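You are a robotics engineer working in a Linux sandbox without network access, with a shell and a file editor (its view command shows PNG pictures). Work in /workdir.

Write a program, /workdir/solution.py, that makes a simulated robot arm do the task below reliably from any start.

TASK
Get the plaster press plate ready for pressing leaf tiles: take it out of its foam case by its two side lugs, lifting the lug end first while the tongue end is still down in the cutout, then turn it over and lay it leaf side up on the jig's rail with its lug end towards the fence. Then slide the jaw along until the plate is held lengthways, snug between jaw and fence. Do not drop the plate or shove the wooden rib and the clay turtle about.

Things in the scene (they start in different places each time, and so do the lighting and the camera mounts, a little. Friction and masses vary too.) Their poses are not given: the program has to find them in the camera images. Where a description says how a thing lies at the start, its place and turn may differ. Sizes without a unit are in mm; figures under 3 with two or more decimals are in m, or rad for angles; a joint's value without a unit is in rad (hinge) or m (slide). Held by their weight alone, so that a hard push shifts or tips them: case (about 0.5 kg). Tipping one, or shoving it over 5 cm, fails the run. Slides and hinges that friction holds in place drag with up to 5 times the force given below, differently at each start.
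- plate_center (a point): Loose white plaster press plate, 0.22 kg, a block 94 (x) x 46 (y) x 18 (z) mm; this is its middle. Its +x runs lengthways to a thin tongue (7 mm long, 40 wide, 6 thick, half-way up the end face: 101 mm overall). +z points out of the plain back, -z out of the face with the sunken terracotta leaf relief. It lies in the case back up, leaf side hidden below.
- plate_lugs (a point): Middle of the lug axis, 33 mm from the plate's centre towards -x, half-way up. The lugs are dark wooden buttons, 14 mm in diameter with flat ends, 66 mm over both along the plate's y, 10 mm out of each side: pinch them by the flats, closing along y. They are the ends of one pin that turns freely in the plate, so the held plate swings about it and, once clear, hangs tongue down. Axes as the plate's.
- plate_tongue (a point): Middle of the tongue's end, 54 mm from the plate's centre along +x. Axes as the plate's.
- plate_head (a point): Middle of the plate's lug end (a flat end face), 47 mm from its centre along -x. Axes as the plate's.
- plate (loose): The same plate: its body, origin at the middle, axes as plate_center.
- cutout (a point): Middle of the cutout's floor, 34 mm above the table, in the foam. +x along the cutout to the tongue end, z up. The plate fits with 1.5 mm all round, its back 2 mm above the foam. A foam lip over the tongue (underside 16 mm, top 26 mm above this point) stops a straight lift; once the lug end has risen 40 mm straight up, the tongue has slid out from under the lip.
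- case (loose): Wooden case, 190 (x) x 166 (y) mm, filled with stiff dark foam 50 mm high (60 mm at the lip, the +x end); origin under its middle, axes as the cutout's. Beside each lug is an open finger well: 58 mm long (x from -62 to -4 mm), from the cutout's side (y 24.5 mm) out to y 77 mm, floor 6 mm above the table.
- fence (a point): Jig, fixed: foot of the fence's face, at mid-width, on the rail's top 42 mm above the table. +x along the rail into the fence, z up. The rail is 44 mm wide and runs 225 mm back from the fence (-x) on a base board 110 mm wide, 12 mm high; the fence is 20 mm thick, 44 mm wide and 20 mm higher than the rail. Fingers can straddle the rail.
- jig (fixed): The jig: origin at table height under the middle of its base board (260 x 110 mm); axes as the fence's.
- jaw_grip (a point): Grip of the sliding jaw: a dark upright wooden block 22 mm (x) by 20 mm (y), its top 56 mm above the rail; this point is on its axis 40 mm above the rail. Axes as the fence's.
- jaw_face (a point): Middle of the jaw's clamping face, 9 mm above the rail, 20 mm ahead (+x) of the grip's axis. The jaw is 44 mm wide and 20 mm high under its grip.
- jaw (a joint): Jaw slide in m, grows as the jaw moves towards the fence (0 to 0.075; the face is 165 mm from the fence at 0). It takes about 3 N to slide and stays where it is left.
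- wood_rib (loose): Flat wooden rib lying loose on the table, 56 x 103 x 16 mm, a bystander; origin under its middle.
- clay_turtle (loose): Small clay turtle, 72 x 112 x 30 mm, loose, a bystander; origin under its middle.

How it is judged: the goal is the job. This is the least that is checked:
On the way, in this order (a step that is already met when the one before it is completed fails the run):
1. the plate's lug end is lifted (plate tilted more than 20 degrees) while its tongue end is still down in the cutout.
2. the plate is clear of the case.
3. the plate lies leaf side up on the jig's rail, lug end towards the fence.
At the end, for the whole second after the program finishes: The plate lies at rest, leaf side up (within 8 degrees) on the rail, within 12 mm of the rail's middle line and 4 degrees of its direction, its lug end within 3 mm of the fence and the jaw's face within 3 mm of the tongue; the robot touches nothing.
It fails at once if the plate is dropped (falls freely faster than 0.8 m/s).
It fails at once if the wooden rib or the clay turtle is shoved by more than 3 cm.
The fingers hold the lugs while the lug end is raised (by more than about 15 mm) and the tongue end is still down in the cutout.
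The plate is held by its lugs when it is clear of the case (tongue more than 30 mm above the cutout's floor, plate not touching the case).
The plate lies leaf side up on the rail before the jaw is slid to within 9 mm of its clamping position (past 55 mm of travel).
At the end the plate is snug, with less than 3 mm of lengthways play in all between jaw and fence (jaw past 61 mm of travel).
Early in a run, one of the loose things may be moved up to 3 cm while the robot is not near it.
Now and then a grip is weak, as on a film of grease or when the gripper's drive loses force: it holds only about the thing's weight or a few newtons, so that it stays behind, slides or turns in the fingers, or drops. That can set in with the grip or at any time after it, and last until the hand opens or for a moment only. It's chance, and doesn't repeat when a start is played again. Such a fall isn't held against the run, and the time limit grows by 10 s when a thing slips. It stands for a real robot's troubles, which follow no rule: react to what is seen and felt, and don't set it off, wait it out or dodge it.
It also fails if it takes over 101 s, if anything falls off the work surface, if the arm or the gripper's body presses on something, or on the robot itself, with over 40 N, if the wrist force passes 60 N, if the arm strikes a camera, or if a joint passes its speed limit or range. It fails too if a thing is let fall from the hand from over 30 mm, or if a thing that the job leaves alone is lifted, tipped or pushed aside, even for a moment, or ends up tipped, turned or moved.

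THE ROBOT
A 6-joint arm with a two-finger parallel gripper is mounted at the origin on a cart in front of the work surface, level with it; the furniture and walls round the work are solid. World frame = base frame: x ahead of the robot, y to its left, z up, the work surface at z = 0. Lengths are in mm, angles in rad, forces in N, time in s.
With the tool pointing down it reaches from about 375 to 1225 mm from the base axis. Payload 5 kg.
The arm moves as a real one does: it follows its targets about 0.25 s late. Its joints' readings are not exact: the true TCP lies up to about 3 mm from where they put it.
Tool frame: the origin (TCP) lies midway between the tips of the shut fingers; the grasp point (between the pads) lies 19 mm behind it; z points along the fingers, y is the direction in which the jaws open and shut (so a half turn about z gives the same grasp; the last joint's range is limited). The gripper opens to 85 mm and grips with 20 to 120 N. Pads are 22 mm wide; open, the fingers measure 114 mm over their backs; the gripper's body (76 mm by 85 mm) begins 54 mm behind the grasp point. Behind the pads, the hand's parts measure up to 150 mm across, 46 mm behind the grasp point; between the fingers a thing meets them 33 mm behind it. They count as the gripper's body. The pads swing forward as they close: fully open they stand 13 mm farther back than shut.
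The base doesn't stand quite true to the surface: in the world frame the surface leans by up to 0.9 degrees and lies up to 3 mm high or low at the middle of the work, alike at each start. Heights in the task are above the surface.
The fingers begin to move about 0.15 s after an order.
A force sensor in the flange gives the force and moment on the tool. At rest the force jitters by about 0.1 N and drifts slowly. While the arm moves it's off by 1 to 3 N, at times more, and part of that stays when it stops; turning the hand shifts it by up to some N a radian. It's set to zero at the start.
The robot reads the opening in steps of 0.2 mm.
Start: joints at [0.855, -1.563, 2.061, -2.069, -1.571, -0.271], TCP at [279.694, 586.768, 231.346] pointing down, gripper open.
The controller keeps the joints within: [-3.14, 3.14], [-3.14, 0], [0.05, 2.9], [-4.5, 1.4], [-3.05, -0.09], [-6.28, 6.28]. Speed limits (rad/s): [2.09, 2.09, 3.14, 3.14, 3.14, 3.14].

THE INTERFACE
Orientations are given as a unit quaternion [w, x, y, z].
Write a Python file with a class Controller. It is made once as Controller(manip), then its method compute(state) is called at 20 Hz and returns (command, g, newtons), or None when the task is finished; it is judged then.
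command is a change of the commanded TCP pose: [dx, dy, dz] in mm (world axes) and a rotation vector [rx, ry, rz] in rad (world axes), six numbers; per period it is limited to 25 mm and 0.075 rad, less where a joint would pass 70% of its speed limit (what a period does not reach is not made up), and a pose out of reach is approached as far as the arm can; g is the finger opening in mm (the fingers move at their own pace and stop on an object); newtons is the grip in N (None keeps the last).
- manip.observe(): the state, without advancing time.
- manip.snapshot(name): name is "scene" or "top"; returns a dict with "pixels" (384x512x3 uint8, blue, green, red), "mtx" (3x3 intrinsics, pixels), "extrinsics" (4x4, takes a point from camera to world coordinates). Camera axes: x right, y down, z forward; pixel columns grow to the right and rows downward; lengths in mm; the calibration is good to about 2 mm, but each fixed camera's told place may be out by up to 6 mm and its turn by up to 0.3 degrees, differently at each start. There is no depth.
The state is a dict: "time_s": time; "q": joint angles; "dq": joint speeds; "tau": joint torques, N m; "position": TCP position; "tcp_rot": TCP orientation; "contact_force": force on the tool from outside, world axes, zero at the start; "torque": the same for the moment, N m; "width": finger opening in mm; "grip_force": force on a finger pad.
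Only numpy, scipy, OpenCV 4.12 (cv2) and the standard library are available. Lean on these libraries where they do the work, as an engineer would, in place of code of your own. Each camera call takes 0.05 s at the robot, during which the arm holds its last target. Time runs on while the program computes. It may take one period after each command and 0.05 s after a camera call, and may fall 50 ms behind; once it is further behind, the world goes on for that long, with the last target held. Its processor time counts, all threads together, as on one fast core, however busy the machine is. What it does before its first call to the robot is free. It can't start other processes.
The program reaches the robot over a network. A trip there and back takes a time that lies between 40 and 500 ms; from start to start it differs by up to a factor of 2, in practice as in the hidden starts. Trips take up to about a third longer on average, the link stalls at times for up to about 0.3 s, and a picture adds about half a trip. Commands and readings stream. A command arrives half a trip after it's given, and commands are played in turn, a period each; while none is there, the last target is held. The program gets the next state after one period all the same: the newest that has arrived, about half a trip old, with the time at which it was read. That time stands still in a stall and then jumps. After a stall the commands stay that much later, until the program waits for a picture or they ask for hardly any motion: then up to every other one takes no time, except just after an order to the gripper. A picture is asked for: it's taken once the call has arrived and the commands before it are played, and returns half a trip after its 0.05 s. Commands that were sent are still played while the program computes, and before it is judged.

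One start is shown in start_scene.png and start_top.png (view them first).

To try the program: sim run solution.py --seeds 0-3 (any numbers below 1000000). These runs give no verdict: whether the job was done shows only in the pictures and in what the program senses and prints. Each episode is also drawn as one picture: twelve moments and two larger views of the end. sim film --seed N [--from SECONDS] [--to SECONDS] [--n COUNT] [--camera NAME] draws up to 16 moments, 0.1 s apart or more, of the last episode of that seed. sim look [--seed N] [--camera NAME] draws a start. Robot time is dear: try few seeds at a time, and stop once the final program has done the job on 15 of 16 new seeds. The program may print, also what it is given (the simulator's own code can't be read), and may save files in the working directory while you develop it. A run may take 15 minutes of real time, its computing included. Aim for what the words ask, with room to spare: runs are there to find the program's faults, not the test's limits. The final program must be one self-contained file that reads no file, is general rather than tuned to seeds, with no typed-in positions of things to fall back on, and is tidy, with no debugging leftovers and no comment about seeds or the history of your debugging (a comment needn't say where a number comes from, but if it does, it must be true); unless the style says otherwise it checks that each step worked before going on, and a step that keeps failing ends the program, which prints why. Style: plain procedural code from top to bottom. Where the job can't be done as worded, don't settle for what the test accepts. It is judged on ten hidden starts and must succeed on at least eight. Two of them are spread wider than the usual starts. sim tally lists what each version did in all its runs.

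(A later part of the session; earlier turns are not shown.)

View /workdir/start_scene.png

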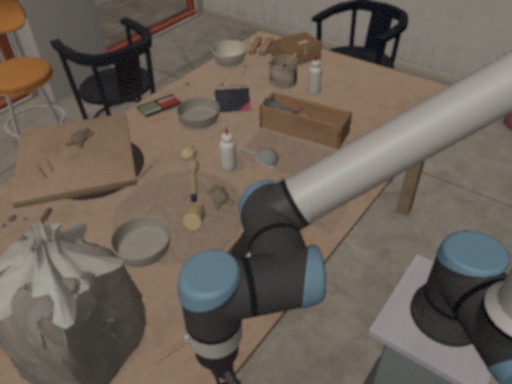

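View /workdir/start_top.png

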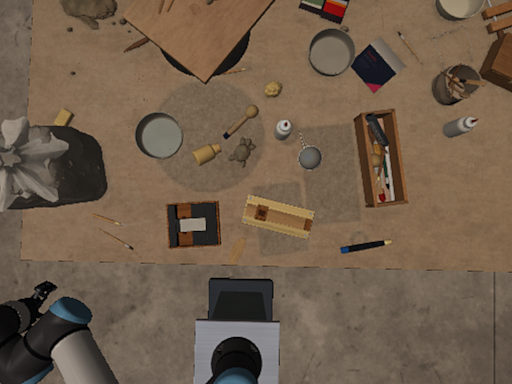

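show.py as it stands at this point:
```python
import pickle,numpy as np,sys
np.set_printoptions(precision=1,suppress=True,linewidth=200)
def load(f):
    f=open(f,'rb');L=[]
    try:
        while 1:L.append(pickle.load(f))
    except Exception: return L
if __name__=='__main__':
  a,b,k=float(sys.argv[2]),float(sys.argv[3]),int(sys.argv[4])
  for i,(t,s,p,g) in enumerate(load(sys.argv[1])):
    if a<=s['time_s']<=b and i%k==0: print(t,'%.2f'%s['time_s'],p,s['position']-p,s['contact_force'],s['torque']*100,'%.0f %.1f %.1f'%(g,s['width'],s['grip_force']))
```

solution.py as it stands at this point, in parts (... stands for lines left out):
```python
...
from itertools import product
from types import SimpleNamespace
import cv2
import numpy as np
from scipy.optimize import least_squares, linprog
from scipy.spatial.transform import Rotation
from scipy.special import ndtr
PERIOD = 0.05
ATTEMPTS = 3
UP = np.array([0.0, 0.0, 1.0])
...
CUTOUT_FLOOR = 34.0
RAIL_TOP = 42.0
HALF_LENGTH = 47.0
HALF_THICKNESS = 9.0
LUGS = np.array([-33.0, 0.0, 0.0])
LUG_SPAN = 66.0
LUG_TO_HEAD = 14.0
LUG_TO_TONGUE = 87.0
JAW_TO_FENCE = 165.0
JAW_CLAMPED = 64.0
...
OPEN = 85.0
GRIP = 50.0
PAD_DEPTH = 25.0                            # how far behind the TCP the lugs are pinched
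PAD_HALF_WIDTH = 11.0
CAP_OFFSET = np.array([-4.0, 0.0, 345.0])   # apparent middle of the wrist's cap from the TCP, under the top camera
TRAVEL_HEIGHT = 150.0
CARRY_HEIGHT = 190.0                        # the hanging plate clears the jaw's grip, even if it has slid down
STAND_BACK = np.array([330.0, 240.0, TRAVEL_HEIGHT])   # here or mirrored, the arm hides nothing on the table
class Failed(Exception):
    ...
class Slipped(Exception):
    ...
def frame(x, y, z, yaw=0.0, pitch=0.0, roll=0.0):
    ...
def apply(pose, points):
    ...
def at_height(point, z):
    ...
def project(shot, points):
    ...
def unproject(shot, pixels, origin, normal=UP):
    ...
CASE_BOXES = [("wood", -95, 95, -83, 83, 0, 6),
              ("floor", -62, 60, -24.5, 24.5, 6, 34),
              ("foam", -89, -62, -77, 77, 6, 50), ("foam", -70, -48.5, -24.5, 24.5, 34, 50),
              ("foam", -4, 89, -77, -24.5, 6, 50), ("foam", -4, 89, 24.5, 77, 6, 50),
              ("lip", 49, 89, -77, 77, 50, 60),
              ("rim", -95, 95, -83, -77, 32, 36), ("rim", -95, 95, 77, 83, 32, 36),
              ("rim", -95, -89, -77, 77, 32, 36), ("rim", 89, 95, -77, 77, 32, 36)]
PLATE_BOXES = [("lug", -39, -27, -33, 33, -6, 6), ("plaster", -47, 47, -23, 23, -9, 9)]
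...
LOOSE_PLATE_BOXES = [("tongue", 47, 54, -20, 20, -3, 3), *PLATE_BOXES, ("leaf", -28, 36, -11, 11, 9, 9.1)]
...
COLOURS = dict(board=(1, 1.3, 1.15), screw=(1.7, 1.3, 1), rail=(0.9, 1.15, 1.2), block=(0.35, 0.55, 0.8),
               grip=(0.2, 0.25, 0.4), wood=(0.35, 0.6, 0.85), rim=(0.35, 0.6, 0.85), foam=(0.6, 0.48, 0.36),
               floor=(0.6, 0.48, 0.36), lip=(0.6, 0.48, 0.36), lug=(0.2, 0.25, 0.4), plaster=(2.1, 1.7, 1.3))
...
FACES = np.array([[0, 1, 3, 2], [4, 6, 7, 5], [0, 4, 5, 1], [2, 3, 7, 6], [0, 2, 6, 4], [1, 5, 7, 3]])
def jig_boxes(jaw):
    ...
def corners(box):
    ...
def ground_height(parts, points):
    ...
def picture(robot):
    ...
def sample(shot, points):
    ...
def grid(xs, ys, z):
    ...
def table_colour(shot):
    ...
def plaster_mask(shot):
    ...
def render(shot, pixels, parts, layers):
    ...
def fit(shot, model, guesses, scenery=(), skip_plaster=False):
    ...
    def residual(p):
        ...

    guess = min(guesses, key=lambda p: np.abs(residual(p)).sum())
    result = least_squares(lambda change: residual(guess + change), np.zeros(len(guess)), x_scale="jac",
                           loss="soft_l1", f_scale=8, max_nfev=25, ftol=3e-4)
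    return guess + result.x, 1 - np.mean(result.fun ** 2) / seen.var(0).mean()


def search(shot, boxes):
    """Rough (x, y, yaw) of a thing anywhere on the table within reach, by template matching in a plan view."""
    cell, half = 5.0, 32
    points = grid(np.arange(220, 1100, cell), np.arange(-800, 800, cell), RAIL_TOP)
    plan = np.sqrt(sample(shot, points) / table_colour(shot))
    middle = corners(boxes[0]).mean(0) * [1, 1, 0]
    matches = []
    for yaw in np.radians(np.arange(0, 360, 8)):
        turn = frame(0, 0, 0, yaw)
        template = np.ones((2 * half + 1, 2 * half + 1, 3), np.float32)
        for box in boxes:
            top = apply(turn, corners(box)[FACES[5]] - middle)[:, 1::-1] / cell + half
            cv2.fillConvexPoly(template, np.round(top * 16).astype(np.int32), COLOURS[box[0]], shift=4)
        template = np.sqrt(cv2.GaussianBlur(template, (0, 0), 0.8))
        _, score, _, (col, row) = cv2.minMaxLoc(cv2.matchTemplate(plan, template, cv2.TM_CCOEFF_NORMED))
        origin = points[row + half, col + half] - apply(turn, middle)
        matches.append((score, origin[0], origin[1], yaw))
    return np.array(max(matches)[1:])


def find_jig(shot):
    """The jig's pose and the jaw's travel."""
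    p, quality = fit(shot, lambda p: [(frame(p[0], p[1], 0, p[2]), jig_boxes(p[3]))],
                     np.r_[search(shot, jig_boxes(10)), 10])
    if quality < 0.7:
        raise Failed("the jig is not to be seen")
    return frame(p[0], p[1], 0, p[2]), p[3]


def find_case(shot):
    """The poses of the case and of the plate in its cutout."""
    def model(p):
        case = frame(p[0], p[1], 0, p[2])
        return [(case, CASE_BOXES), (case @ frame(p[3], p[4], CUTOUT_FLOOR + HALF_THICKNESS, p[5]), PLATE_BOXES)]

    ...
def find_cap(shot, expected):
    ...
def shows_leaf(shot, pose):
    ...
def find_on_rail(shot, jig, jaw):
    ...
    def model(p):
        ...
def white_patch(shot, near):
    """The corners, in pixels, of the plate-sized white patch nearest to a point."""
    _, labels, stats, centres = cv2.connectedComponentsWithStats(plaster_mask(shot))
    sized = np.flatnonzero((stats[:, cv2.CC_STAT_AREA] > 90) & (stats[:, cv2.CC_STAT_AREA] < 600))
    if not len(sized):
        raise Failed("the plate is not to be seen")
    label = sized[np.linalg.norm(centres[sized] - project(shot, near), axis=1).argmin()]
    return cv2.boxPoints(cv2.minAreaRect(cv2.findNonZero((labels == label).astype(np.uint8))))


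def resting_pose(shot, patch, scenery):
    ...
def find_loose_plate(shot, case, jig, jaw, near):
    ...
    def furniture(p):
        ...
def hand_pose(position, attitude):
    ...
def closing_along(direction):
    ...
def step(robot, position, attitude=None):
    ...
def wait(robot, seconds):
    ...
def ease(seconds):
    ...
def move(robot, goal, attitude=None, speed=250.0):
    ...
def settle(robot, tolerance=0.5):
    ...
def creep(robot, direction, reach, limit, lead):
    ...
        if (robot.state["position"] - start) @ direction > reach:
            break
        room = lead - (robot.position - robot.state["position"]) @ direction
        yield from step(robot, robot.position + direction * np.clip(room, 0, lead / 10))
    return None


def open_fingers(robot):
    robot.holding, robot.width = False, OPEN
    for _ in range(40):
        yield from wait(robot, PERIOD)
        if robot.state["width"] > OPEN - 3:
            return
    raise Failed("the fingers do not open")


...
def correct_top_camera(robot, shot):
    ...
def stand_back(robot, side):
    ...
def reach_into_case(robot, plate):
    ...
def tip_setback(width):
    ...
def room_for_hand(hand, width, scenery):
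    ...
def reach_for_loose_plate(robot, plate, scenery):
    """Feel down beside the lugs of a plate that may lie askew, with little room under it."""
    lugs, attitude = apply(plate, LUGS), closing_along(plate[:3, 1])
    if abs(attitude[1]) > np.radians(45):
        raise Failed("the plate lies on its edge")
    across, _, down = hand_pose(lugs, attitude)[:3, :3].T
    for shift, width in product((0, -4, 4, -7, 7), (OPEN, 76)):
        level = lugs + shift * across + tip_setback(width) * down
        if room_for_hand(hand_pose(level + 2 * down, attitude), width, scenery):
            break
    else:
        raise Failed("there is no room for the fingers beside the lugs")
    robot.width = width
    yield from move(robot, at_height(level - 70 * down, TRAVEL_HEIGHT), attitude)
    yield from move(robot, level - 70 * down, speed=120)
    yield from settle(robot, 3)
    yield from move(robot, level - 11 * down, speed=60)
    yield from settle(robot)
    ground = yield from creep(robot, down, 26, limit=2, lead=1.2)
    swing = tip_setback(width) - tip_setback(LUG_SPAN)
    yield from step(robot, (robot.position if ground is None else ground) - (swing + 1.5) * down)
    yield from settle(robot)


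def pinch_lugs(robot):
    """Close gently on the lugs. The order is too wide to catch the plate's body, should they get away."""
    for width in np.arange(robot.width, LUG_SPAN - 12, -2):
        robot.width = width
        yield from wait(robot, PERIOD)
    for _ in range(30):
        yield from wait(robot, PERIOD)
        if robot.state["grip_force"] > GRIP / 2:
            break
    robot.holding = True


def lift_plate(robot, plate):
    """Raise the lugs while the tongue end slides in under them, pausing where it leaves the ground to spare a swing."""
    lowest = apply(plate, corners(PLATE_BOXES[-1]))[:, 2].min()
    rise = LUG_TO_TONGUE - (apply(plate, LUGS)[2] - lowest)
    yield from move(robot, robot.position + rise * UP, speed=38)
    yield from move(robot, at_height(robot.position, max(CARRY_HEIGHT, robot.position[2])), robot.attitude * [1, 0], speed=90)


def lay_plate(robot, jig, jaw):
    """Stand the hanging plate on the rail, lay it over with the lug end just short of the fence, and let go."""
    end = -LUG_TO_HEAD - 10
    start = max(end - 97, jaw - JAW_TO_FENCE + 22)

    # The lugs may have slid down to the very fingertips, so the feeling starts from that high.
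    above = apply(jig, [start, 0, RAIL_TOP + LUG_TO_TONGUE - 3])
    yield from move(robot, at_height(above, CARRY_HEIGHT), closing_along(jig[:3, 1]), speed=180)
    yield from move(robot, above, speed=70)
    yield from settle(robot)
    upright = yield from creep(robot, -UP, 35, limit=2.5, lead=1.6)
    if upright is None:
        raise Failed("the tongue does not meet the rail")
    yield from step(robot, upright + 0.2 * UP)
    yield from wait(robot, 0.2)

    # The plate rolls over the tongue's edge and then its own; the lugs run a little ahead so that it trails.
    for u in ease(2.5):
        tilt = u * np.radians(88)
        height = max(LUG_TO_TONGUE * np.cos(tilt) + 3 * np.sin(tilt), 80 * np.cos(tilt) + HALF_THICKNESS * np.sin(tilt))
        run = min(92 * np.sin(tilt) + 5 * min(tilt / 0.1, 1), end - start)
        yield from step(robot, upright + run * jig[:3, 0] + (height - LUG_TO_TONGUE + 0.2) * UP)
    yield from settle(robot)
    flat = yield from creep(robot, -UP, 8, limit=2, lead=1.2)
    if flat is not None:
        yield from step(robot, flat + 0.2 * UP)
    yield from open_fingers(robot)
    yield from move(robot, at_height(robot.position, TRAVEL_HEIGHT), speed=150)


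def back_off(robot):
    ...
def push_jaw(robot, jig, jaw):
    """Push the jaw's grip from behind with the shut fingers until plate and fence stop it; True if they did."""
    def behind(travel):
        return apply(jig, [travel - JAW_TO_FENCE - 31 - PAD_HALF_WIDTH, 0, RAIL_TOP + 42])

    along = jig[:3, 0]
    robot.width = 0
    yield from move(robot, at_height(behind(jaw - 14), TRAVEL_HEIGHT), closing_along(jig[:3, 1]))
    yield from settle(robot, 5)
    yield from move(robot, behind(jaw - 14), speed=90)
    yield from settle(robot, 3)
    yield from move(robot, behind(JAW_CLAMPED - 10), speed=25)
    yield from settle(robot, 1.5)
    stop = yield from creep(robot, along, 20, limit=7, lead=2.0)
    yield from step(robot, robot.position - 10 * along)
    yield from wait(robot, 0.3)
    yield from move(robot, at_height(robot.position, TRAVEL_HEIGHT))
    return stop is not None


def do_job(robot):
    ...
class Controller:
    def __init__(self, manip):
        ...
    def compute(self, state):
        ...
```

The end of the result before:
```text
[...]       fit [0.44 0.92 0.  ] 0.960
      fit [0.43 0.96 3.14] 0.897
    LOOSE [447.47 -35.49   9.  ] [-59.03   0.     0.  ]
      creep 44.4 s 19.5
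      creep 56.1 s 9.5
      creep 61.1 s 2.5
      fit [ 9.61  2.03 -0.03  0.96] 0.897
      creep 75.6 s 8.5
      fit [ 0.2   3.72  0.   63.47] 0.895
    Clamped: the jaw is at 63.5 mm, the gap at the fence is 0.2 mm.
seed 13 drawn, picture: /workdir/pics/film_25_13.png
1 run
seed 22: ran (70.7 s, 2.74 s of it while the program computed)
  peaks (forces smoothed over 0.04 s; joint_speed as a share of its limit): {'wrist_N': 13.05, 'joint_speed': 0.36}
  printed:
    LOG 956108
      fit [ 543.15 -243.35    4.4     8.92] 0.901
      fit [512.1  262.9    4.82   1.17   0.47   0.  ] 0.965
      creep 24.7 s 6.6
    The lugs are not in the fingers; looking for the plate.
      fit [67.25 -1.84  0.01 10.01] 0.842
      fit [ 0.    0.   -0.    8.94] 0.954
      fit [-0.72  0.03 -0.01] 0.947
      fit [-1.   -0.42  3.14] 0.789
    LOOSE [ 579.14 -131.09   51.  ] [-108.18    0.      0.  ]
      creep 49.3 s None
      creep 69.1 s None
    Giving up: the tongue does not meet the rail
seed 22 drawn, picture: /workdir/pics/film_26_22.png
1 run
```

```bash
cd /workdir; sim film --seed 22 --from 26 --to 70 --n 12; python3 show.py data/log_956108.pkl 36 70 12 | cut -c1-150; python3 - <<'E'
import pickle,glob,cv2,numpy as np
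from solution import *
ims=[]
for id,c in (('439063',(570,230)),('927982',(470,-40)),('956108',(570,-140))):
    s=pickle.load(open(f'data/pic_{id}_03_top.pkl','rb'))
    ims.append(sample(s,grid(c[0]-np.arange(-130,130,.5),c[1]-np.arange(-130,130,.5),45)))
cv2.imwrite('/tmp/a.png',np.hstack(ims))
E
```

View /tmp/a.png

View /workdir/pics/film_26_22.png

```text
picture: /workdir/pics/part_0_22.png
reach_for_loose_plate/creep/creep 36.33 [589.4 -99.7  50.8] [0.  0.  1.2] [-0.  -0.5 -0.1] [-1.8  1.6  2.3] 76 76.0 0.0
reach_for_loose_plate/creep/creep 36.94 [589.4 -99.7  49.5] [-0.   0.   1.2] [ 0.4 -0.4  0.8] [3.4 2.2 0.8] 76 76.0 0.0
reach_for_loose_plate/creep/creep 37.54 [589.4 -99.7  48.3] [-0.   0.   1.2] [-0.  -0.3  0.7] [1.6 1.6 0.9] 76 76.0 0.0
reach_for_loose_plate/creep/creep 38.16 [589.4 -99.7  47. ] [-0.   0.   1.2] [-0.2 -0.6  1.3] [4.1 1.9 1. ] 76 76.0 0.0
reach_for_loose_plate/creep/creep 38.73 [589.4 -99.7  45.9] [-0.   0.   1.2] [-0.5 -0.6  0.6] [1.7 2.4 1.7] 76 76.0 0.0
reach_for_loose_plate/creep/creep 39.37 [589.4 -99.7  44.7] [-0.   0.   1.2] [ 0.3 -0.1  0. ] [ 0.8 -0.4  0.5] 76 76.0 0.0
reach_for_loose_plate/creep/creep 39.97 [589.4 -99.7  43.5] [-0.   0.   1.2] [-0.2 -0.5  0.4] [0.9 0.8 2. ] 76 76.0 0.0
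reach_for_loose_plate/creep/creep 40.50 [589.4 -99.7  42.5] [-0.   0.   1.1] [ 0.1 -0.3  0.3] [0.9 1.  0.4] 76 76.0 0.0
reach_for_loose_plate/creep/creep 41.17 [589.4 -99.7  41.2] [-0.   0.   1.1] [ 0.1 -0.2  0.3] [ 1.   0.6 -0.4] 76 76.0 0.0
reach_for_loose_plate/creep/creep 41.73 [589.4 -99.7  40.1] [-0.   0.   1.2] [ 0.2 -0.7  0.7] [2.3 0.8 1. ] 76 76.0 0.0
reach_for_loose_plate/creep/creep 42.36 [589.4 -99.7  38.9] [-0.   0.   1.1] [ 0.3 -0.2  0.5] [ 0.5  1.  -1.8] 76 76.0 0.0
reach_for_loose_plate/creep/creep 42.95 [589.4 -99.7  37.7] [-0.   0.   1.2] [ 0.  -0.8  0.5] [ 0.9  0.8 -0.1] 76 76.0 0.0
reach_for_loose_plate/creep/creep 43.53 [589.4 -99.7  36.5] [-0.   0.   1.2] [ 0.3 -0.6  0.2] [-0.7 -0.3 -0.1] 76 76.0 0.0
reach_for_loose_plate/creep/creep 44.17 [589.4 -99.7  35.3] [-0.   0.   1.2] [0.2 0.1 0.2] [ 1.4 -0.3  0.6] 76 76.0 0.0
reach_for_loose_plate/creep/creep 44.75 [589.4 -99.7  34.1] [-0.   0.   1.1] [-0.3 -0.5  0.5] [0.7 1.3 2.8] 76 76.0 0.0
reach_for_loose_plate/creep/creep 45.33 [589.4 -99.7  32.9] [-0.   0.   1.2] [-0.4  0.3  1.1] [2.9 3.8 0.3] 76 76.0 0.0
reach_for_loose_plate/creep/creep 45.93 [589.4 -99.7  32.1] [-0.  0.  1.] [-0.5 -0.1  0.4] [2.6 1.9 1.6] 76 76.0 0.0
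reach_for_loose_plate/creep/creep 46.48 [589.4 -99.7  31. ] [-0.   0.   1.2] [-0.7  0.2  0.5] [1.7 2.5 3.3] 76 76.0 0.0
reach_for_loose_plate/creep/creep 47.10 [589.4 -99.7  29.8] [-0.   0.   1.2] [-0.3 -0.4  0.7] [3.7 0.8 0.6] 76 76.0 0.0
reach_for_loose_plate/creep/creep 47.74 [589.4 -99.7  28.5] [-0.   0.   1.2] [-0.1 -0.5  0.6] [0.5 1.1 0.6] 76 76.0 0.0
reach_for_loose_plate/creep/creep 48.33 [589.4 -99.7  27.2] [-0.   0.   1.2] [-0.3 -0.4  0.7] [2.6 1.1 2.1] 76 76.0 0.0
reach_for_loose_plate/creep/creep 48.95 [589.4 -99.7  25.9] [-0.   0.   1.2] [-0.4 -0.2  1.2] [4.3 2.3 0.7] 76 76.0 0.0
reach_for_loose_plate/settle 49.54 [589.4 -99.7  29.9] [-0.  0. -4.] [-0.5  0.   0.2] [0.6 2.1 3.2] 76 76.0 0.0
pinch_lugs 50.17 [589.4 -99.7  29.9] [ 0.  -0.  -0.2] [ 0.4  0.1 -0.1] [ 1.3  0.5 -0.9] 72 76.0 0.0
pinch_lugs 50.66 [589.4 -99.7  29.9] [-0.  0. -0.] [ 0.2  0.4 -0.3] [ 0.5  0.1 -1.4] 56 71.6 0.0
lift_plate/lift_plate/move 51.33 [589.4 -99.7  42.4] [  0.1  -0.1 -12.3] [-0.9 -0.4  3.3] [ 2.7 25.5 -1.5] 56 65.1 54.2
lift_plate/lift_plate/move 51.97 [589.4 -99.7  74.7] [ -0.1   0.  -34.9] [-0.1 -0.2 -1.7] [-4.7  1.3  2.2] 56 65.0 55.4
lift_plate/lift_plate/move 52.55 [589.4 -99.7 102.7] [ -0.1   0.  -35.4] [-0.1 -0.  -1.1] [-2.8  2.3  0.7] 56 65.0 55.5
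lift_plate/lift_plate/move 53.14 [589.4 -99.7 121.2] [ -0.1   0.  -23.9] [ 0.  -0.2 -1.6] [ 0.3 -0.1 -0.2] 56 65.0 55.9
lift_plate/lift_plate/move 53.77 [589.4 -99.7 187.8] [ -0.2   0.1 -69.2] [ 0.4 -0.6 -2.8] [-0.2 -0.2  0.7] 56 65.0 55.9
lay_plate/lay_plate/move 54.33 [ 582.8 -124.8  189.6] [  6.8  25.  -11.5] [ 0.1 -1.  -1.4] [-2.5  1.3  2.2] 56 65.0 55.9
lay_plate/lay_plate/move 54.95 [ 582.8 -124.8  140.5] [ 0.8  3.2 48.5] [ 0.2 -0.8 -1.6] [-3.1  2.6 -0.4] 56 65.0 55.9
lay_plate/lay_plate/settle 55.49 [ 582.8 -124.8  126. ] [ 0.1  0.  27.4] [ 0.1 -0.6 -1.3] [ 1.9  1.2 -0.2] 56 65.0 55.9
lay_plate/lay_plate/creep/creep 56.15 [ 582.8 -124.8  126. ] [-0.2  0.1  0.2] [ 0.4 -0.5 -1.7] [-0.   1.9 -0.2] 56 65.0 55.9
lay_plate/lay_plate/creep/creep 56.77 [ 582.8 -124.8  124.7] [-0.1  0.1  1.1] [ 0.6 -0.6 -1.8] [-0.5  0.1 -0.7] 56 65.0 55.9
lay_plate/lay_plate/creep/creep 57.33 [ 582.8 -124.8  123. ] [-0.2  0.1  1.6] [ 0.5 -0.4 -1.7] [ 1.3  0.7 -1.2] 56 65.0 55.9
lay_plate/lay_plate/creep/creep 57.97 [ 582.8 -124.8  121.3] [-0.1  0.1  1.4] [ 0.6 -0.  -1.5] [ 2.  -0.2 -1.9] 56 65.0 55.9
lay_plate/lay_plate/creep/creep 58.52 [ 582.8 -124.8  119.6] [-0.1  0.1  1.6] [ 0.2 -0.1 -1.5] [0.6 1.5 0.1] 56 65.0 55.9
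lay_plate/lay_plate/creep/creep 59.17 [ 582.8 -124.8  117.8] [-0.1  0.1  1.5] [-0.4 -0.3 -1.6] [1.9 3.6 1.3] 56 65.0 55.9
lay_plate/lay_plate/creep/creep 59.74 [ 582.8 -124.8  115.9] [-0.2  0.1  1.6] [-0.1 -0.3 -1.5] [2.4 1.9 0.4] 56 65.0 55.9
lay_plate/lay_plate/creep/creep 60.35 [ 582.8 -124.8  114.1] [-0.2  0.1  1.6] [ 0.3 -0.2 -1.2] [ 2.   0.3 -1. ] 56 65.0 55.9
lay_plate/lay_plate/creep/creep 60.95 [ 582.8 -124.8  112.4] [-0.2  0.1  1.6] [ 0.2 -0.2 -1.5] [-0.6  0.4 -0.1] 56 65.0 55.9
lay_plate/lay_plate/creep/creep 61.53 [ 582.8 -124.8  110.7] [-0.2  0.1  1.6] [ 0.2 -0.5 -1.7] [1.9 1.  0.4] 56 65.0 55.9
lay_plate/lay_plate/creep/creep 62.16 [ 582.8 -124.8  108.8] [-0.2  0.1  1.6] [ 0.  -0.2 -1.7] [ 0.  -0.1  2. ] 56 65.0 55.9
lay_plate/lay_plate/creep/creep 62.73 [ 582.8 -124.8  107.3] [-0.2  0.1  1.5] [-0.8 -0.  -1.6] [1.  2.1 3.1] 56 65.0 55.9
lay_plate/lay_plate/creep/creep 63.36 [ 582.8 -124.8  105.6] [-0.2  0.1  1.4] [-0.4 -0.4 -1.6] [0.3 0.3 2.8] 56 65.0 55.9
lay_plate/lay_plate/creep/creep 63.97 [ 582.8 -124.8  103.9] [-0.2  0.1  1.6] [-0.1  0.5 -2. ] [-0.1  1.1  0.8] 56 65.0 55.9
lay_plate/lay_plate/creep/creep 64.57 [ 582.8 -124.8  102.3] [-0.2  0.1  1.3] [ 0.1 -0.9 -1.9] [-1.1  0.3  0.9] 56 65.0 55.9
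lay_plate/lay_plate/creep/creep 65.03 [ 582.8 -124.8  100.8] [-0.2  0.1  1.6] [-0.2 -0.4 -2. ] [-1.7  1.8  2.3] 56 65.0 55.9
lay_plate/lay_plate/creep/creep 65.72 [ 582.8 -124.8   99.1] [-0.2  0.1  1.6] [ 0.5 -0.6 -2.1] [-0.7 -0.1 -1.1] 56 65.0 55.9
lay_plate/lay_plate/creep/creep 66.37 [ 582.8 -124.8   97.2] [-0.2  0.1  1.6] [ 0.3  0.2 -1.7] [ 1.5  0.4 -1.5] 56 65.0 55.9
lay_plate/lay_plate/creep/creep 66.97 [ 582.8 -124.8   95.5] [-0.2  0.1  1.5] [ 0.2 -0.5 -1.2] [ 2.2  1.  -0.1] 56 65.0 55.9
lay_plate/lay_plate/creep/creep 67.54 [ 582.8 -124.8   93.8] [-0.2  0.1  1.6] [ 0.6  0.  -1.3] [ 1.8  0.9 -2.9] 56 65.0 55.9
lay_plate/lay_plate/creep/creep 68.15 [ 582.8 -124.8   92. ] [-0.2  0.1  1.5] [ 0.   0.1 -1.7] [ 0.1 -0.4  0.1] 56 65.0 55.9
lay_plate/lay_plate/creep/creep 68.73 [ 582.8 -124.8   90.3] [-0.2  0.1  1.5] [ 0.1  0.1 -1.3] [ 2.3  1.6 -0.1] 56 65.0 55.9
[ WARN:0@0.340] global loadsave.cpp:1063 imwrite_ Unsupported depth image for selected encoder is fallbacked to CV_8U.
```

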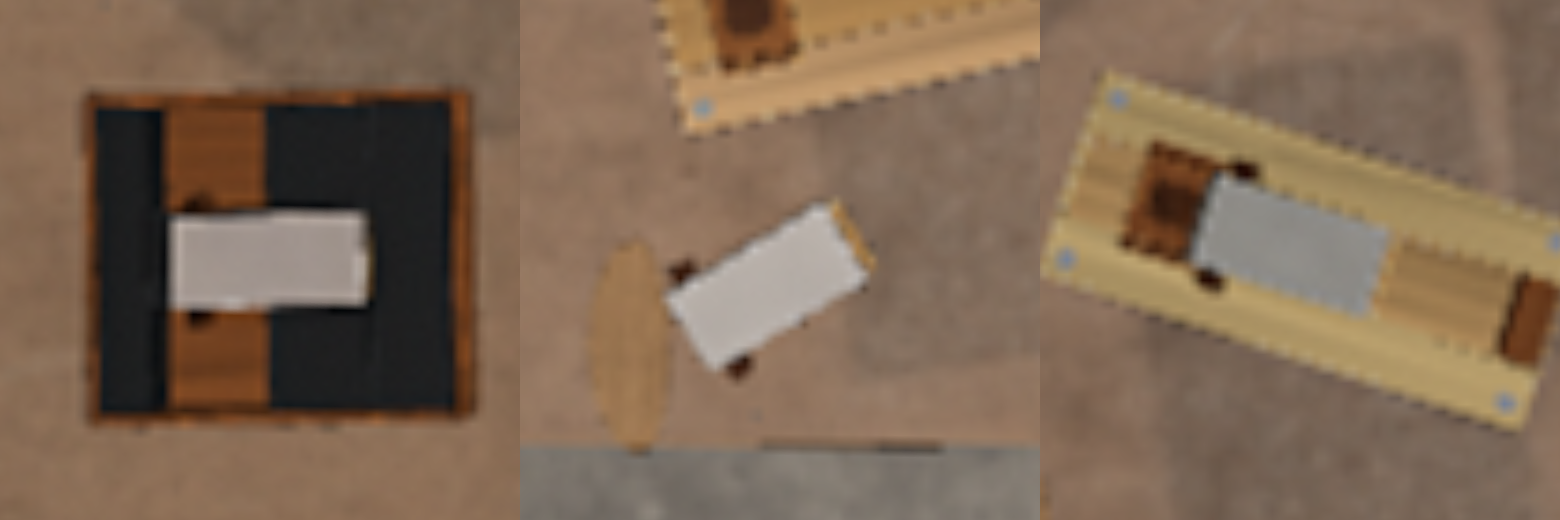

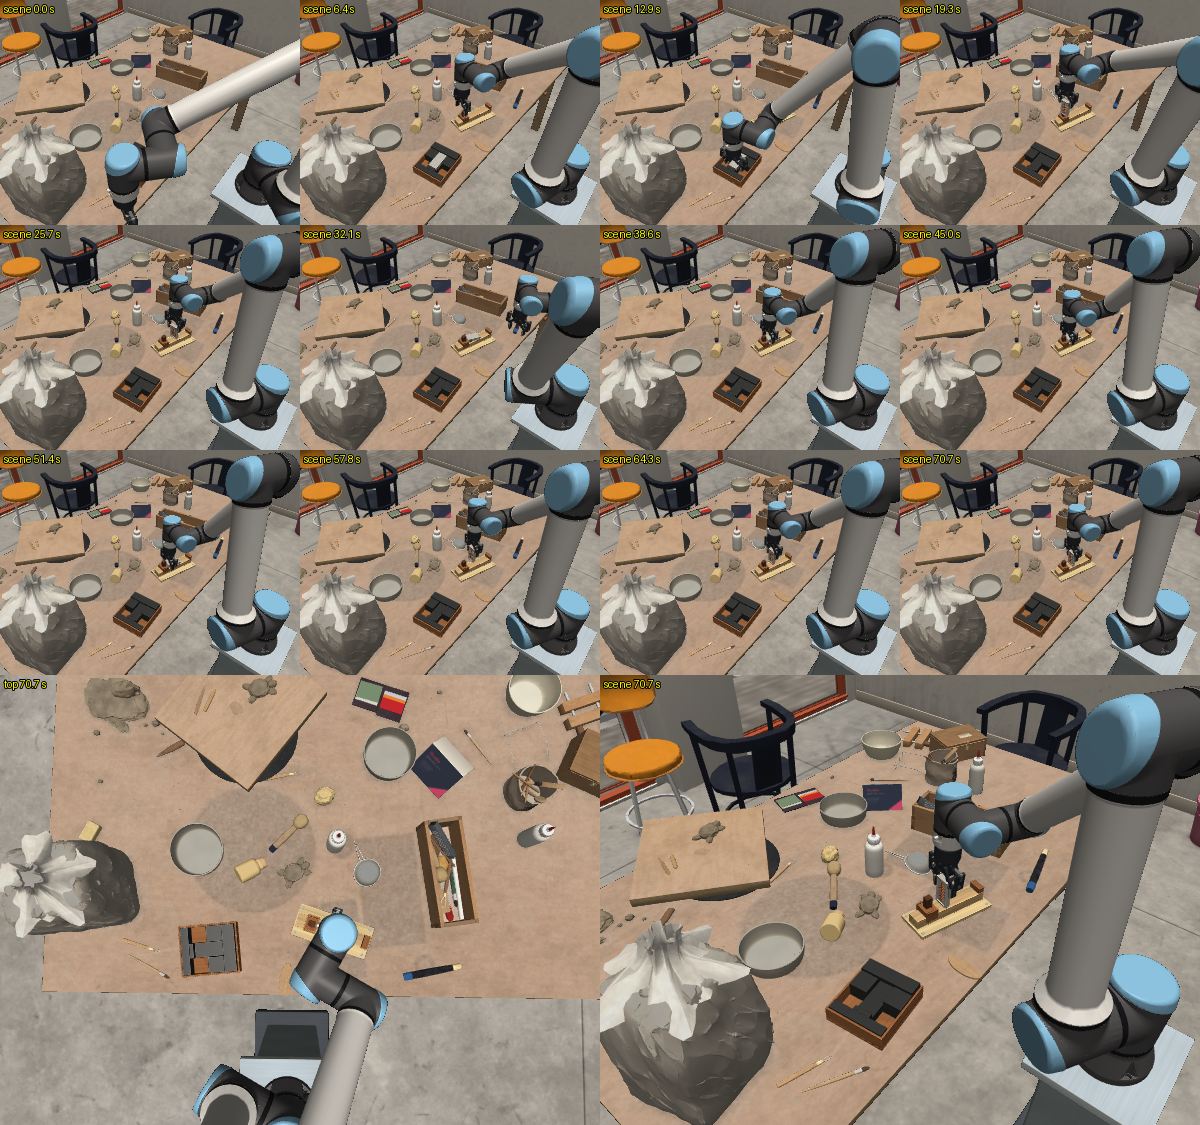

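```bash
cd /workdir; python3 - <<'E'
s=open('solution.py').read()
def rep(a,b):
    global s
    assert s.count(a)==1,a
    s=s.replace(a,b)
def between(a,b,new):
    global s
    i=s.index(a);j=s.index(b,i);s=s[:i]+new+s[j:]
rep("creep(robot, -UP, 35,","creep(robot, -UP, 44,")
rep("""    ground = yield from creep(robot, down, 26, limit=2, lead=1.2)
""","""
    # Stay shallow, as an end perched on an edge lies higher than it looks, and leave room for the pads to swing forward.
    ground = yield from creep(robot, down, 20, limit=2, lead=1.3)
""")
rep("limit=7, lead=2.0","limit=6, lead=1.7")
between("def pinch_lugs","def lift_plate",'''def pinch_lugs(robot):
    """Close gently on the lugs. The order is too wide to catch the plate's body, should they get away."""
    opening = robot.width
    for _ in range(ATTEMPTS):
        for width in np.arange(opening, LUG_SPAN - 12, -2):
            robot.width = width
            yield from wait(robot, PERIOD)
        for _ in range(30):
            yield from wait(robot, PERIOD)
            if robot.state["grip_force"] > GRIP / 2:
                robot.holding = True
                return
        if robot.state["width"] < LUG_SPAN - 4:
            raise Slipped
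        print("The grip does not build up; pinching again.")
        yield from open_fingers(robot, opening)
    raise Failed("the fingers do not grip")


''')
rep("def open_fingers(robot):\n    robot.holding, robot.width = False, OPEN","def open_fingers(robot, width=OPEN):\n    robot.holding, robot.width = False, width")
rep('robot.state["width"] > OPEN - 3','robot.state["width"] > width - 3')
between("    sized = np.flat","    return cv2.boxPoints",'''    area = stats[:, cv2.CC_STAT_AREA]
    distance = np.where((area > 90) & (area < 600), np.linalg.norm(unproject(shot, centres, near) - near, axis=1), np.inf)
    label = distance.argmin()
    if distance[label] > 300:
        raise Failed("the plate is not to be seen")
''')
open('solution.py','w').write(s)
E
mkdir -p looks; for s in $(seq 100 139); do f=$(sim look --seed $s --camera top | awk '{print $2}'); mv $f looks/$s.png; done
cat > /tmp/t8.py <<'E'
import sys;sys.path.insert(0,'/workdir')
from solution import *
import solution as S, pickle,glob
cv2.setNumThreads(1)
base=pickle.load(open('data/pic_60946_00_top.pkl','rb'))
mt=cv2.matchTemplate; rec=[]
def m(a,b,c): r=mt(a,b,c);rec.append(r);return r
cv2.matchTemplate=m
Q=[];_f=S.fit
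def f(*a,**k): r=_f(*a,**k);Q.append(r);return r
S.fit=f
def margin():
    R=np.array(rec);rec.clear();k,i,j=np.unravel_index(R.argmax(),R.shape);b=R.max()
    for d in range(-4,5): R[(k+d)%45,max(i-8,0):i+9,max(j-8,0):j+9]=-1
    return b,R.max()
for p in sorted(glob.glob('looks/*.png')):
    s=dict(base,pixels=cv2.imread(p))
    S.find_jig(s);a=margin();S.find_case(s);b=margin()
    print(p,'jig %.2f/%.2f q%.2f'%(*a,Q[-2][1]),np.round(Q[-2][0]*[1,1,57.3,1]),'case %.2f/%.2f q%.2f'%(*b,Q[-1][1]),np.round(Q[-1][0][:3]*[1,1,57.3]))
E
OMP_NUM_THREADS=1 python3 /tmp/t8.py
```

```text
looks/100.png jig 0.56/0.52 q0.84 [ 551. -369.  260.   14.] case 0.90/0.84 q0.98 [536. 205. 250.]
looks/101.png jig 0.73/0.60 q0.87 [ 540. -281.  275.   13.] case 0.83/0.75 q0.96 [584. 303. 271.]
looks/102.png jig 0.74/0.57 q0.90 [ 488. -302.  264.   16.] case 0.86/0.78 q0.97 [558. 202. 262.]
looks/103.png jig 0.68/0.50 q0.84 [ 546. -347.  278.   10.] case 0.84/0.78 q0.97 [550. 119. 283.]
looks/104.png jig 0.66/0.49 q0.81 [ 614. -281.  271.   13.] case 0.88/0.80 q0.98 [565. 134. 254.]
looks/105.png jig 0.79/0.53 q0.88 [ 540. -327.  280.    5.] case 0.81/0.71 q0.96 [510. 161. 271.]
looks/106.png jig 0.80/0.61 q0.93 [ 546. -339.  251.   18.] case 0.85/0.78 q0.98 [547. 279. 266.]
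looks/107.png jig 0.78/0.62 q0.94 [ 459. -329.  259.   -0.] case 0.86/0.78 q0.98 [482. 206. 279.]
looks/108.png jig 0.79/0.57 q0.85 [ 485. -297.  270.    7.] case 0.82/0.75 q0.97 [578. 153. 261.]
looks/109.png jig 0.71/0.54 q0.91 [ 415. -316.  269.   11.] case 0.81/0.76 q0.97 [490. 180. 261.]
looks/110.png jig 0.74/0.52 q0.91 [ 504. -150.  258.    4.] case 0.85/0.80 q0.98 [589. 223. 267.]
looks/111.png jig 0.67/0.52 q0.95 [ 574. -387.  279.   -1.] case 0.85/0.79 q0.98 [579. 255. 276.]
looks/112.png jig 0.75/0.62 q0.84 [ 530. -287.  283.   20.] case 0.89/0.82 q0.98 [469. 225. 250.]
looks/113.png jig 0.78/0.51 q0.88 [ 546. -315.  272.    9.] case 0.78/0.69 q0.95 [545. 174. 272.]
looks/114.png jig 0.81/0.59 q0.87 [ 505. -246.  249.   11.] case 0.77/0.71 q0.95 [460. 171. 276.]
looks/115.png jig 0.75/0.52 q0.85 [ 432. -299.  256.    8.] case 0.85/0.77 q0.95 [543. 123. 282.]
looks/116.png jig 0.73/0.52 q0.85 [ 516. -172.  255.   20.] case 0.89/0.81 q0.98 [486. 223. 285.]
looks/117.png jig 0.69/0.55 q0.88 [ 586. -318.  260.    1.] case 0.86/0.78 q0.98 [551.  51. 262.]
looks/118.png jig 0.73/0.52 q0.91 [ 567. -298.  280.   16.] case 0.85/0.76 q0.97 [590. 190. 256.]
looks/119.png jig 0.73/0.51 q0.84 [ 567. -176.  286.    6.] case 0.79/0.71 q0.97 [494. 264. 256.]
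looks/120.png jig 0.64/0.57 q0.82 [ 534. -344.  268.    8.] case 0.80/0.75 q0.96 [544. 246. 276.]
Traceback (most recent call last):
  File "/tmp/t8.py", line 18, in <module>
    S.find_jig(s);a=margin();S.find_case(s);b=margin()
    ~~~~~~~~~~^^^
  File "/workdir/solution.py", line 237, in find_jig
    raise Failed("the jig is not to be seen")
solution.Failed: the jig is not to be seen
```

```bash
cd /workdir; python3 -c "
import cv2,numpy as np
I=[cv2.resize(cv2.imread(f'looks/{i}.png')[120:290,130:430],None,fx=3,fy=3,interpolation=cv2.INTER_CUBIC) for i in (121,100,120,104)]
cv2.imwrite('/tmp/a.png',np.vstack([np.hstack(I[:2]),np.hstack(I[2:])]))"
```

View /tmp/a.png

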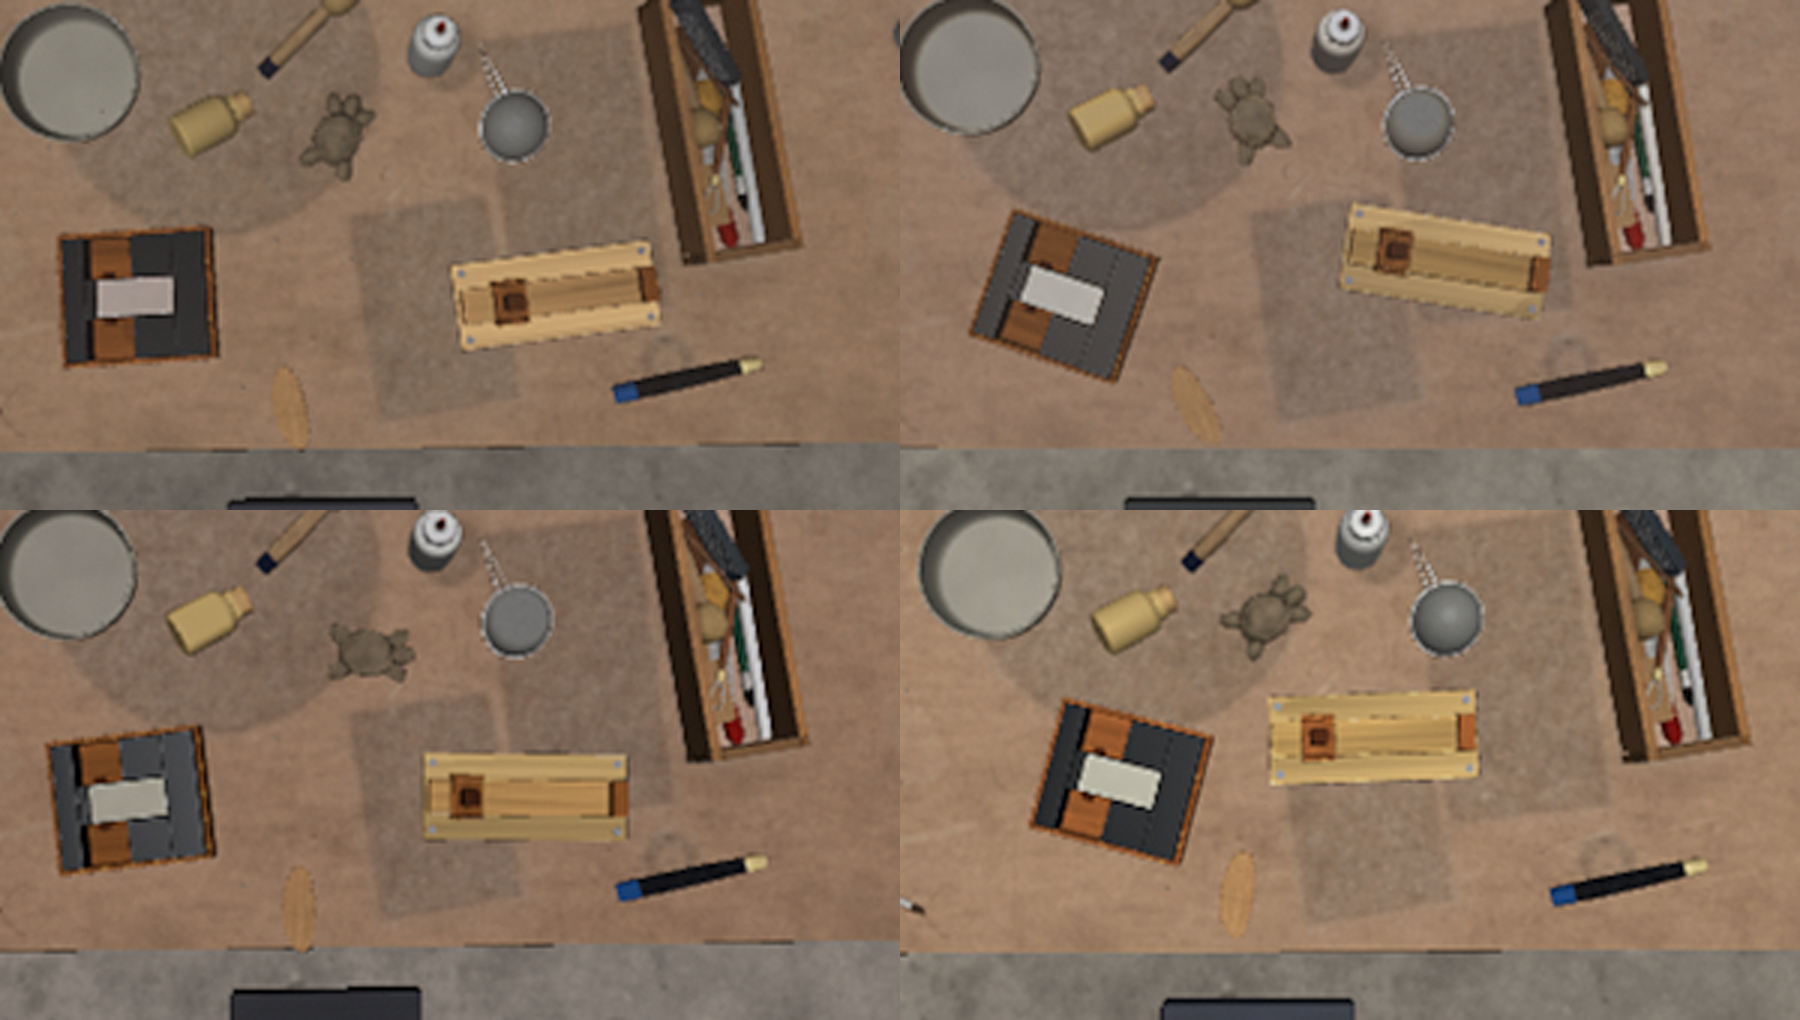

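```bash
cd /workdir; python3 - <<'E'
s=open('solution.py').read()
i=s.index("def search(");j=s.index("def find_jig")
s=s[:i]+'''def search(shot, boxes):
    """Rough (x, y, yaw) of a thing on the table, by matching its plan against turned plan views of the picture."""
    def features(colours):
        blue, green, red = cv2.split(np.sqrt(colours).astype(np.float32))
        return cv2.merge([green, 2 * (green - blue), 2 * (red - green)])

    cell = 5.0
    origin = corners(boxes[0])[0] * [1, 1, 0] - [15, 15, 0]
    rows, cols, _ = ((corners(boxes[0])[-1] + 15 - origin) / cell).astype(int) + 1
    template = np.ones((rows, cols, 3), np.float32)
    for box in boxes:
        top = (corners(box)[FACES[5]] - origin)[:, 1::-1] / cell
        cv2.fillConvexPoly(template, np.round(top * 16).astype(np.int32), COLOURS[box[0]], shift=4)
    template = features(cv2.GaussianBlur(template, (0, 0), 0.8))

    span = np.arange(-700, 700, cell)
    square, table, matches = grid(span, span, RAIL_TOP), table_colour(shot), []
    for angle in np.radians(np.arange(0, 90, 6)):
        points = apply(frame(*shot["extrinsics"][:2, 3], 0, angle), square)
        plan = features(sample(shot, points) / table)
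        for quarter in range(4):
            scores = cv2.matchTemplate(np.rot90(plan, -quarter).copy(), template, cv2.TM_CCOEFF_NORMED)
            _, score, _, (col, row) = cv2.minMaxLoc(scores)
            yaw = angle + quarter * np.pi / 2
            x, y, _ = np.rot90(points, -quarter)[row, col] - apply(frame(0, 0, 0, yaw), origin)
            matches.append((score, x, y, yaw))
    return np.array(max(matches)[1:])


'''+s[j:]
open('solution.py','w').write(s)
s=open('/tmp/t8.py').read()
i=s.index("def margin");j=s.index("for p in sorted")
s=s[:i]+'''import time
def margin():
    b=np.array([r.max() for r in rec]);rec.clear();y=np.array([a+90*q for a in range(0,90,6) for q in range(4)]);k=b.argmax()
    return b[k],b[abs((y-y[k]+180)%360-180)>35].max()
'''+s[j:].replace("S.find_jig(s)","t=time.time();S.find_jig(s)").replace("[1,1,57.3]))","[1,1,57.3]),'%.1f'%(time.time()-t))")
open('/tmp/t8.py','w').write(s)
E
OMP_NUM_THREADS=1 python3 /tmp/t8.py
```

```text
looks/100.png jig 0.77/0.51 q0.85 [ 551. -369.  260.   14.] case 0.88/0.46 q0.98 [536. 205. 250.] 3.2
looks/101.png jig 0.78/0.55 q0.88 [ 540. -281.  275.   13.] case 0.85/0.41 q0.96 [584. 303. 271.] 2.8
looks/102.png jig 0.73/0.51 q0.90 [ 488. -302.  264.   16.] case 0.87/0.43 q0.97 [558. 202. 262.] 2.9
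looks/103.png jig 0.75/0.50 q0.83 [ 546. -347.  278.   10.] case 0.87/0.44 q0.97 [550. 119. 283.] 2.8
looks/104.png jig 0.82/0.54 q0.81 [ 614. -281.  271.   13.] case 0.87/0.42 q0.98 [565. 134. 254.] 3.0
looks/105.png jig 0.81/0.59 q0.88 [ 540. -327.  280.    5.] case 0.86/0.45 q0.96 [510. 161. 271.] 3.1
looks/106.png jig 0.78/0.54 q0.93 [ 546. -339.  251.   18.] case 0.84/0.44 q0.98 [547. 279. 266.] 2.9
looks/107.png jig 0.84/0.60 q0.94 [ 459. -329.  259.   -0.] case 0.84/0.42 q0.98 [482. 206. 279.] 3.2
looks/108.png jig 0.77/0.53 q0.86 [ 485. -297.  270.    7.] case 0.83/0.41 q0.97 [578. 153. 261.] 2.8
looks/109.png jig 0.80/0.50 q0.91 [ 415. -316.  269.   11.] case 0.83/0.44 q0.97 [490. 180. 261.] 3.2
looks/110.png jig 0.80/0.56 q0.91 [ 504. -150.  258.    4.] case 0.84/0.47 q0.98 [589. 223. 267.] 2.7
looks/111.png jig 0.76/0.54 q0.95 [ 574. -387.  279.   -1.] case 0.83/0.46 q0.98 [579. 255. 276.] 2.9
looks/112.png jig 0.79/0.54 q0.84 [ 530. -287.  283.   20.] case 0.88/0.45 q0.98 [469. 225. 250.] 3.2
looks/113.png jig 0.80/0.55 q0.88 [ 546. -316.  272.    9.] case 0.83/0.44 q0.95 [545. 174. 272.] 2.8
looks/114.png jig 0.76/0.54 q0.87 [ 505. -246.  249.   11.] case 0.84/0.44 q0.95 [460. 171. 276.] 2.9
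looks/115.png jig 0.80/0.57 q0.85 [ 432. -299.  256.    8.] case 0.88/0.44 q0.95 [543. 123. 282.] 2.5
looks/116.png jig 0.78/0.54 q0.84 [ 516. -172.  255.   20.] case 0.86/0.42 q0.98 [486. 223. 285.] 2.9
looks/117.png jig 0.76/0.55 q0.88 [ 586. -318.  260.    1.] case 0.84/0.44 q0.98 [551.  51. 262.] 2.6
looks/118.png jig 0.77/0.54 q0.91 [ 567. -298.  280.   16.] case 0.85/0.40 q0.97 [590. 190. 256.] 2.8
looks/119.png jig 0.71/0.49 q0.84 [ 568. -176.  286.    6.] case 0.83/0.45 q0.96 [494. 264. 256.] 2.9
looks/120.png jig 0.79/0.55 q0.82 [ 534. -344.  268.    8.] case 0.84/0.43 q0.96 [544. 246. 276.] 2.8
looks/121.png jig 0.73/0.48 q0.90 [ 538. -381.  276.   23.] case 0.86/0.45 q0.97 [536. 237. 272.] 3.0
looks/122.png jig 0.78/0.52 q0.89 [ 558. -241.  276.   13.] case 0.87/0.43 q0.98 [512. 269. 259.] 2.9
looks/123.png jig 0.77/0.53 q0.86 [ 511. -242.  258.   18.] case 0.82/0.41 q0.98 [607. 222. 255.] 2.9
looks/124.png jig 0.79/0.57 q0.89 [ 440. -269.  255.   19.] case 0.85/0.42 q0.97 [483. 177. 279.] 3.1
looks/125.png jig 0.81/0.56 q0.92 [ 512. -354.  277.    4.] case 0.84/0.43 q0.96 [540. 286. 255.] 3.2
looks/126.png jig 0.80/0.58 q0.94 [ 583. -311.  254.    2.] case 0.85/0.46 q0.98 [585. 330. 289.] 3.1
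looks/127.png jig 0.78/0.55 q0.92 [ 533. -319.  256.   18.] case 0.85/0.42 q0.98 [565. 243. 285.] 3.1
looks/128.png jig 0.76/0.54 q0.93 [ 543. -328.  264.   16.] case 0.84/0.41 q0.98 [489. 218. 266.] 3.3
looks/129.png jig 0.80/0.55 q0.92 [ 570. -353.  286.    1.] case 0.87/0.40 q0.98 [572.  80. 283.] 2.9
looks/130.png jig 0.77/0.54 q0.94 [ 529. -296.  281.   16.] case 0.85/0.45 q0.97 [462. 283. 267.] 3.1
looks/131.png jig 0.80/0.56 q0.90 [ 606. -352.  276.   16.] case 0.84/0.43 q0.97 [592. 264. 253.] 3.1
looks/132.png jig 0.73/0.49 q0.91 [ 534. -335.  286.    6.] case 0.85/0.46 q0.98 [494. 252. 283.] 3.0
looks/133.png jig 0.77/0.53 q0.87 [ 634. -151.  277.    6.] case 0.85/0.49 q0.98 [579. 256. 273.] 2.7
looks/134.png jig 0.80/0.56 q0.83 [ 484. -275.  263.   -1.] case 0.87/0.42 q0.98 [512. 163. 280.] 3.1
looks/135.png jig 0.75/0.54 q0.86 [ 505. -266.  254.    5.] case 0.83/0.43 q0.96 [606. 292. 287.] 3.1
looks/136.png jig 0.75/0.53 q0.81 [ 487. -209.  253.    6.] case 0.85/0.41 q0.96 [543. 182. 262.] 2.7
looks/137.png jig 0.78/0.52 q0.90 [ 631. -210.  282.   16.] case 0.81/0.47 q0.95 [501. 247. 275.] 2.8
looks/138.png jig 0.77/0.53 q0.87 [ 431. -270.  259.    4.] case 0.87/0.43 q0.98 [496. 246. 286.] 2.9
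looks/139.png jig 0.79/0.57 q0.83 [ 426. -292.  252.    3.] case 0.86/0.43 q0.96 [472. 247. 250.] 3.1
```

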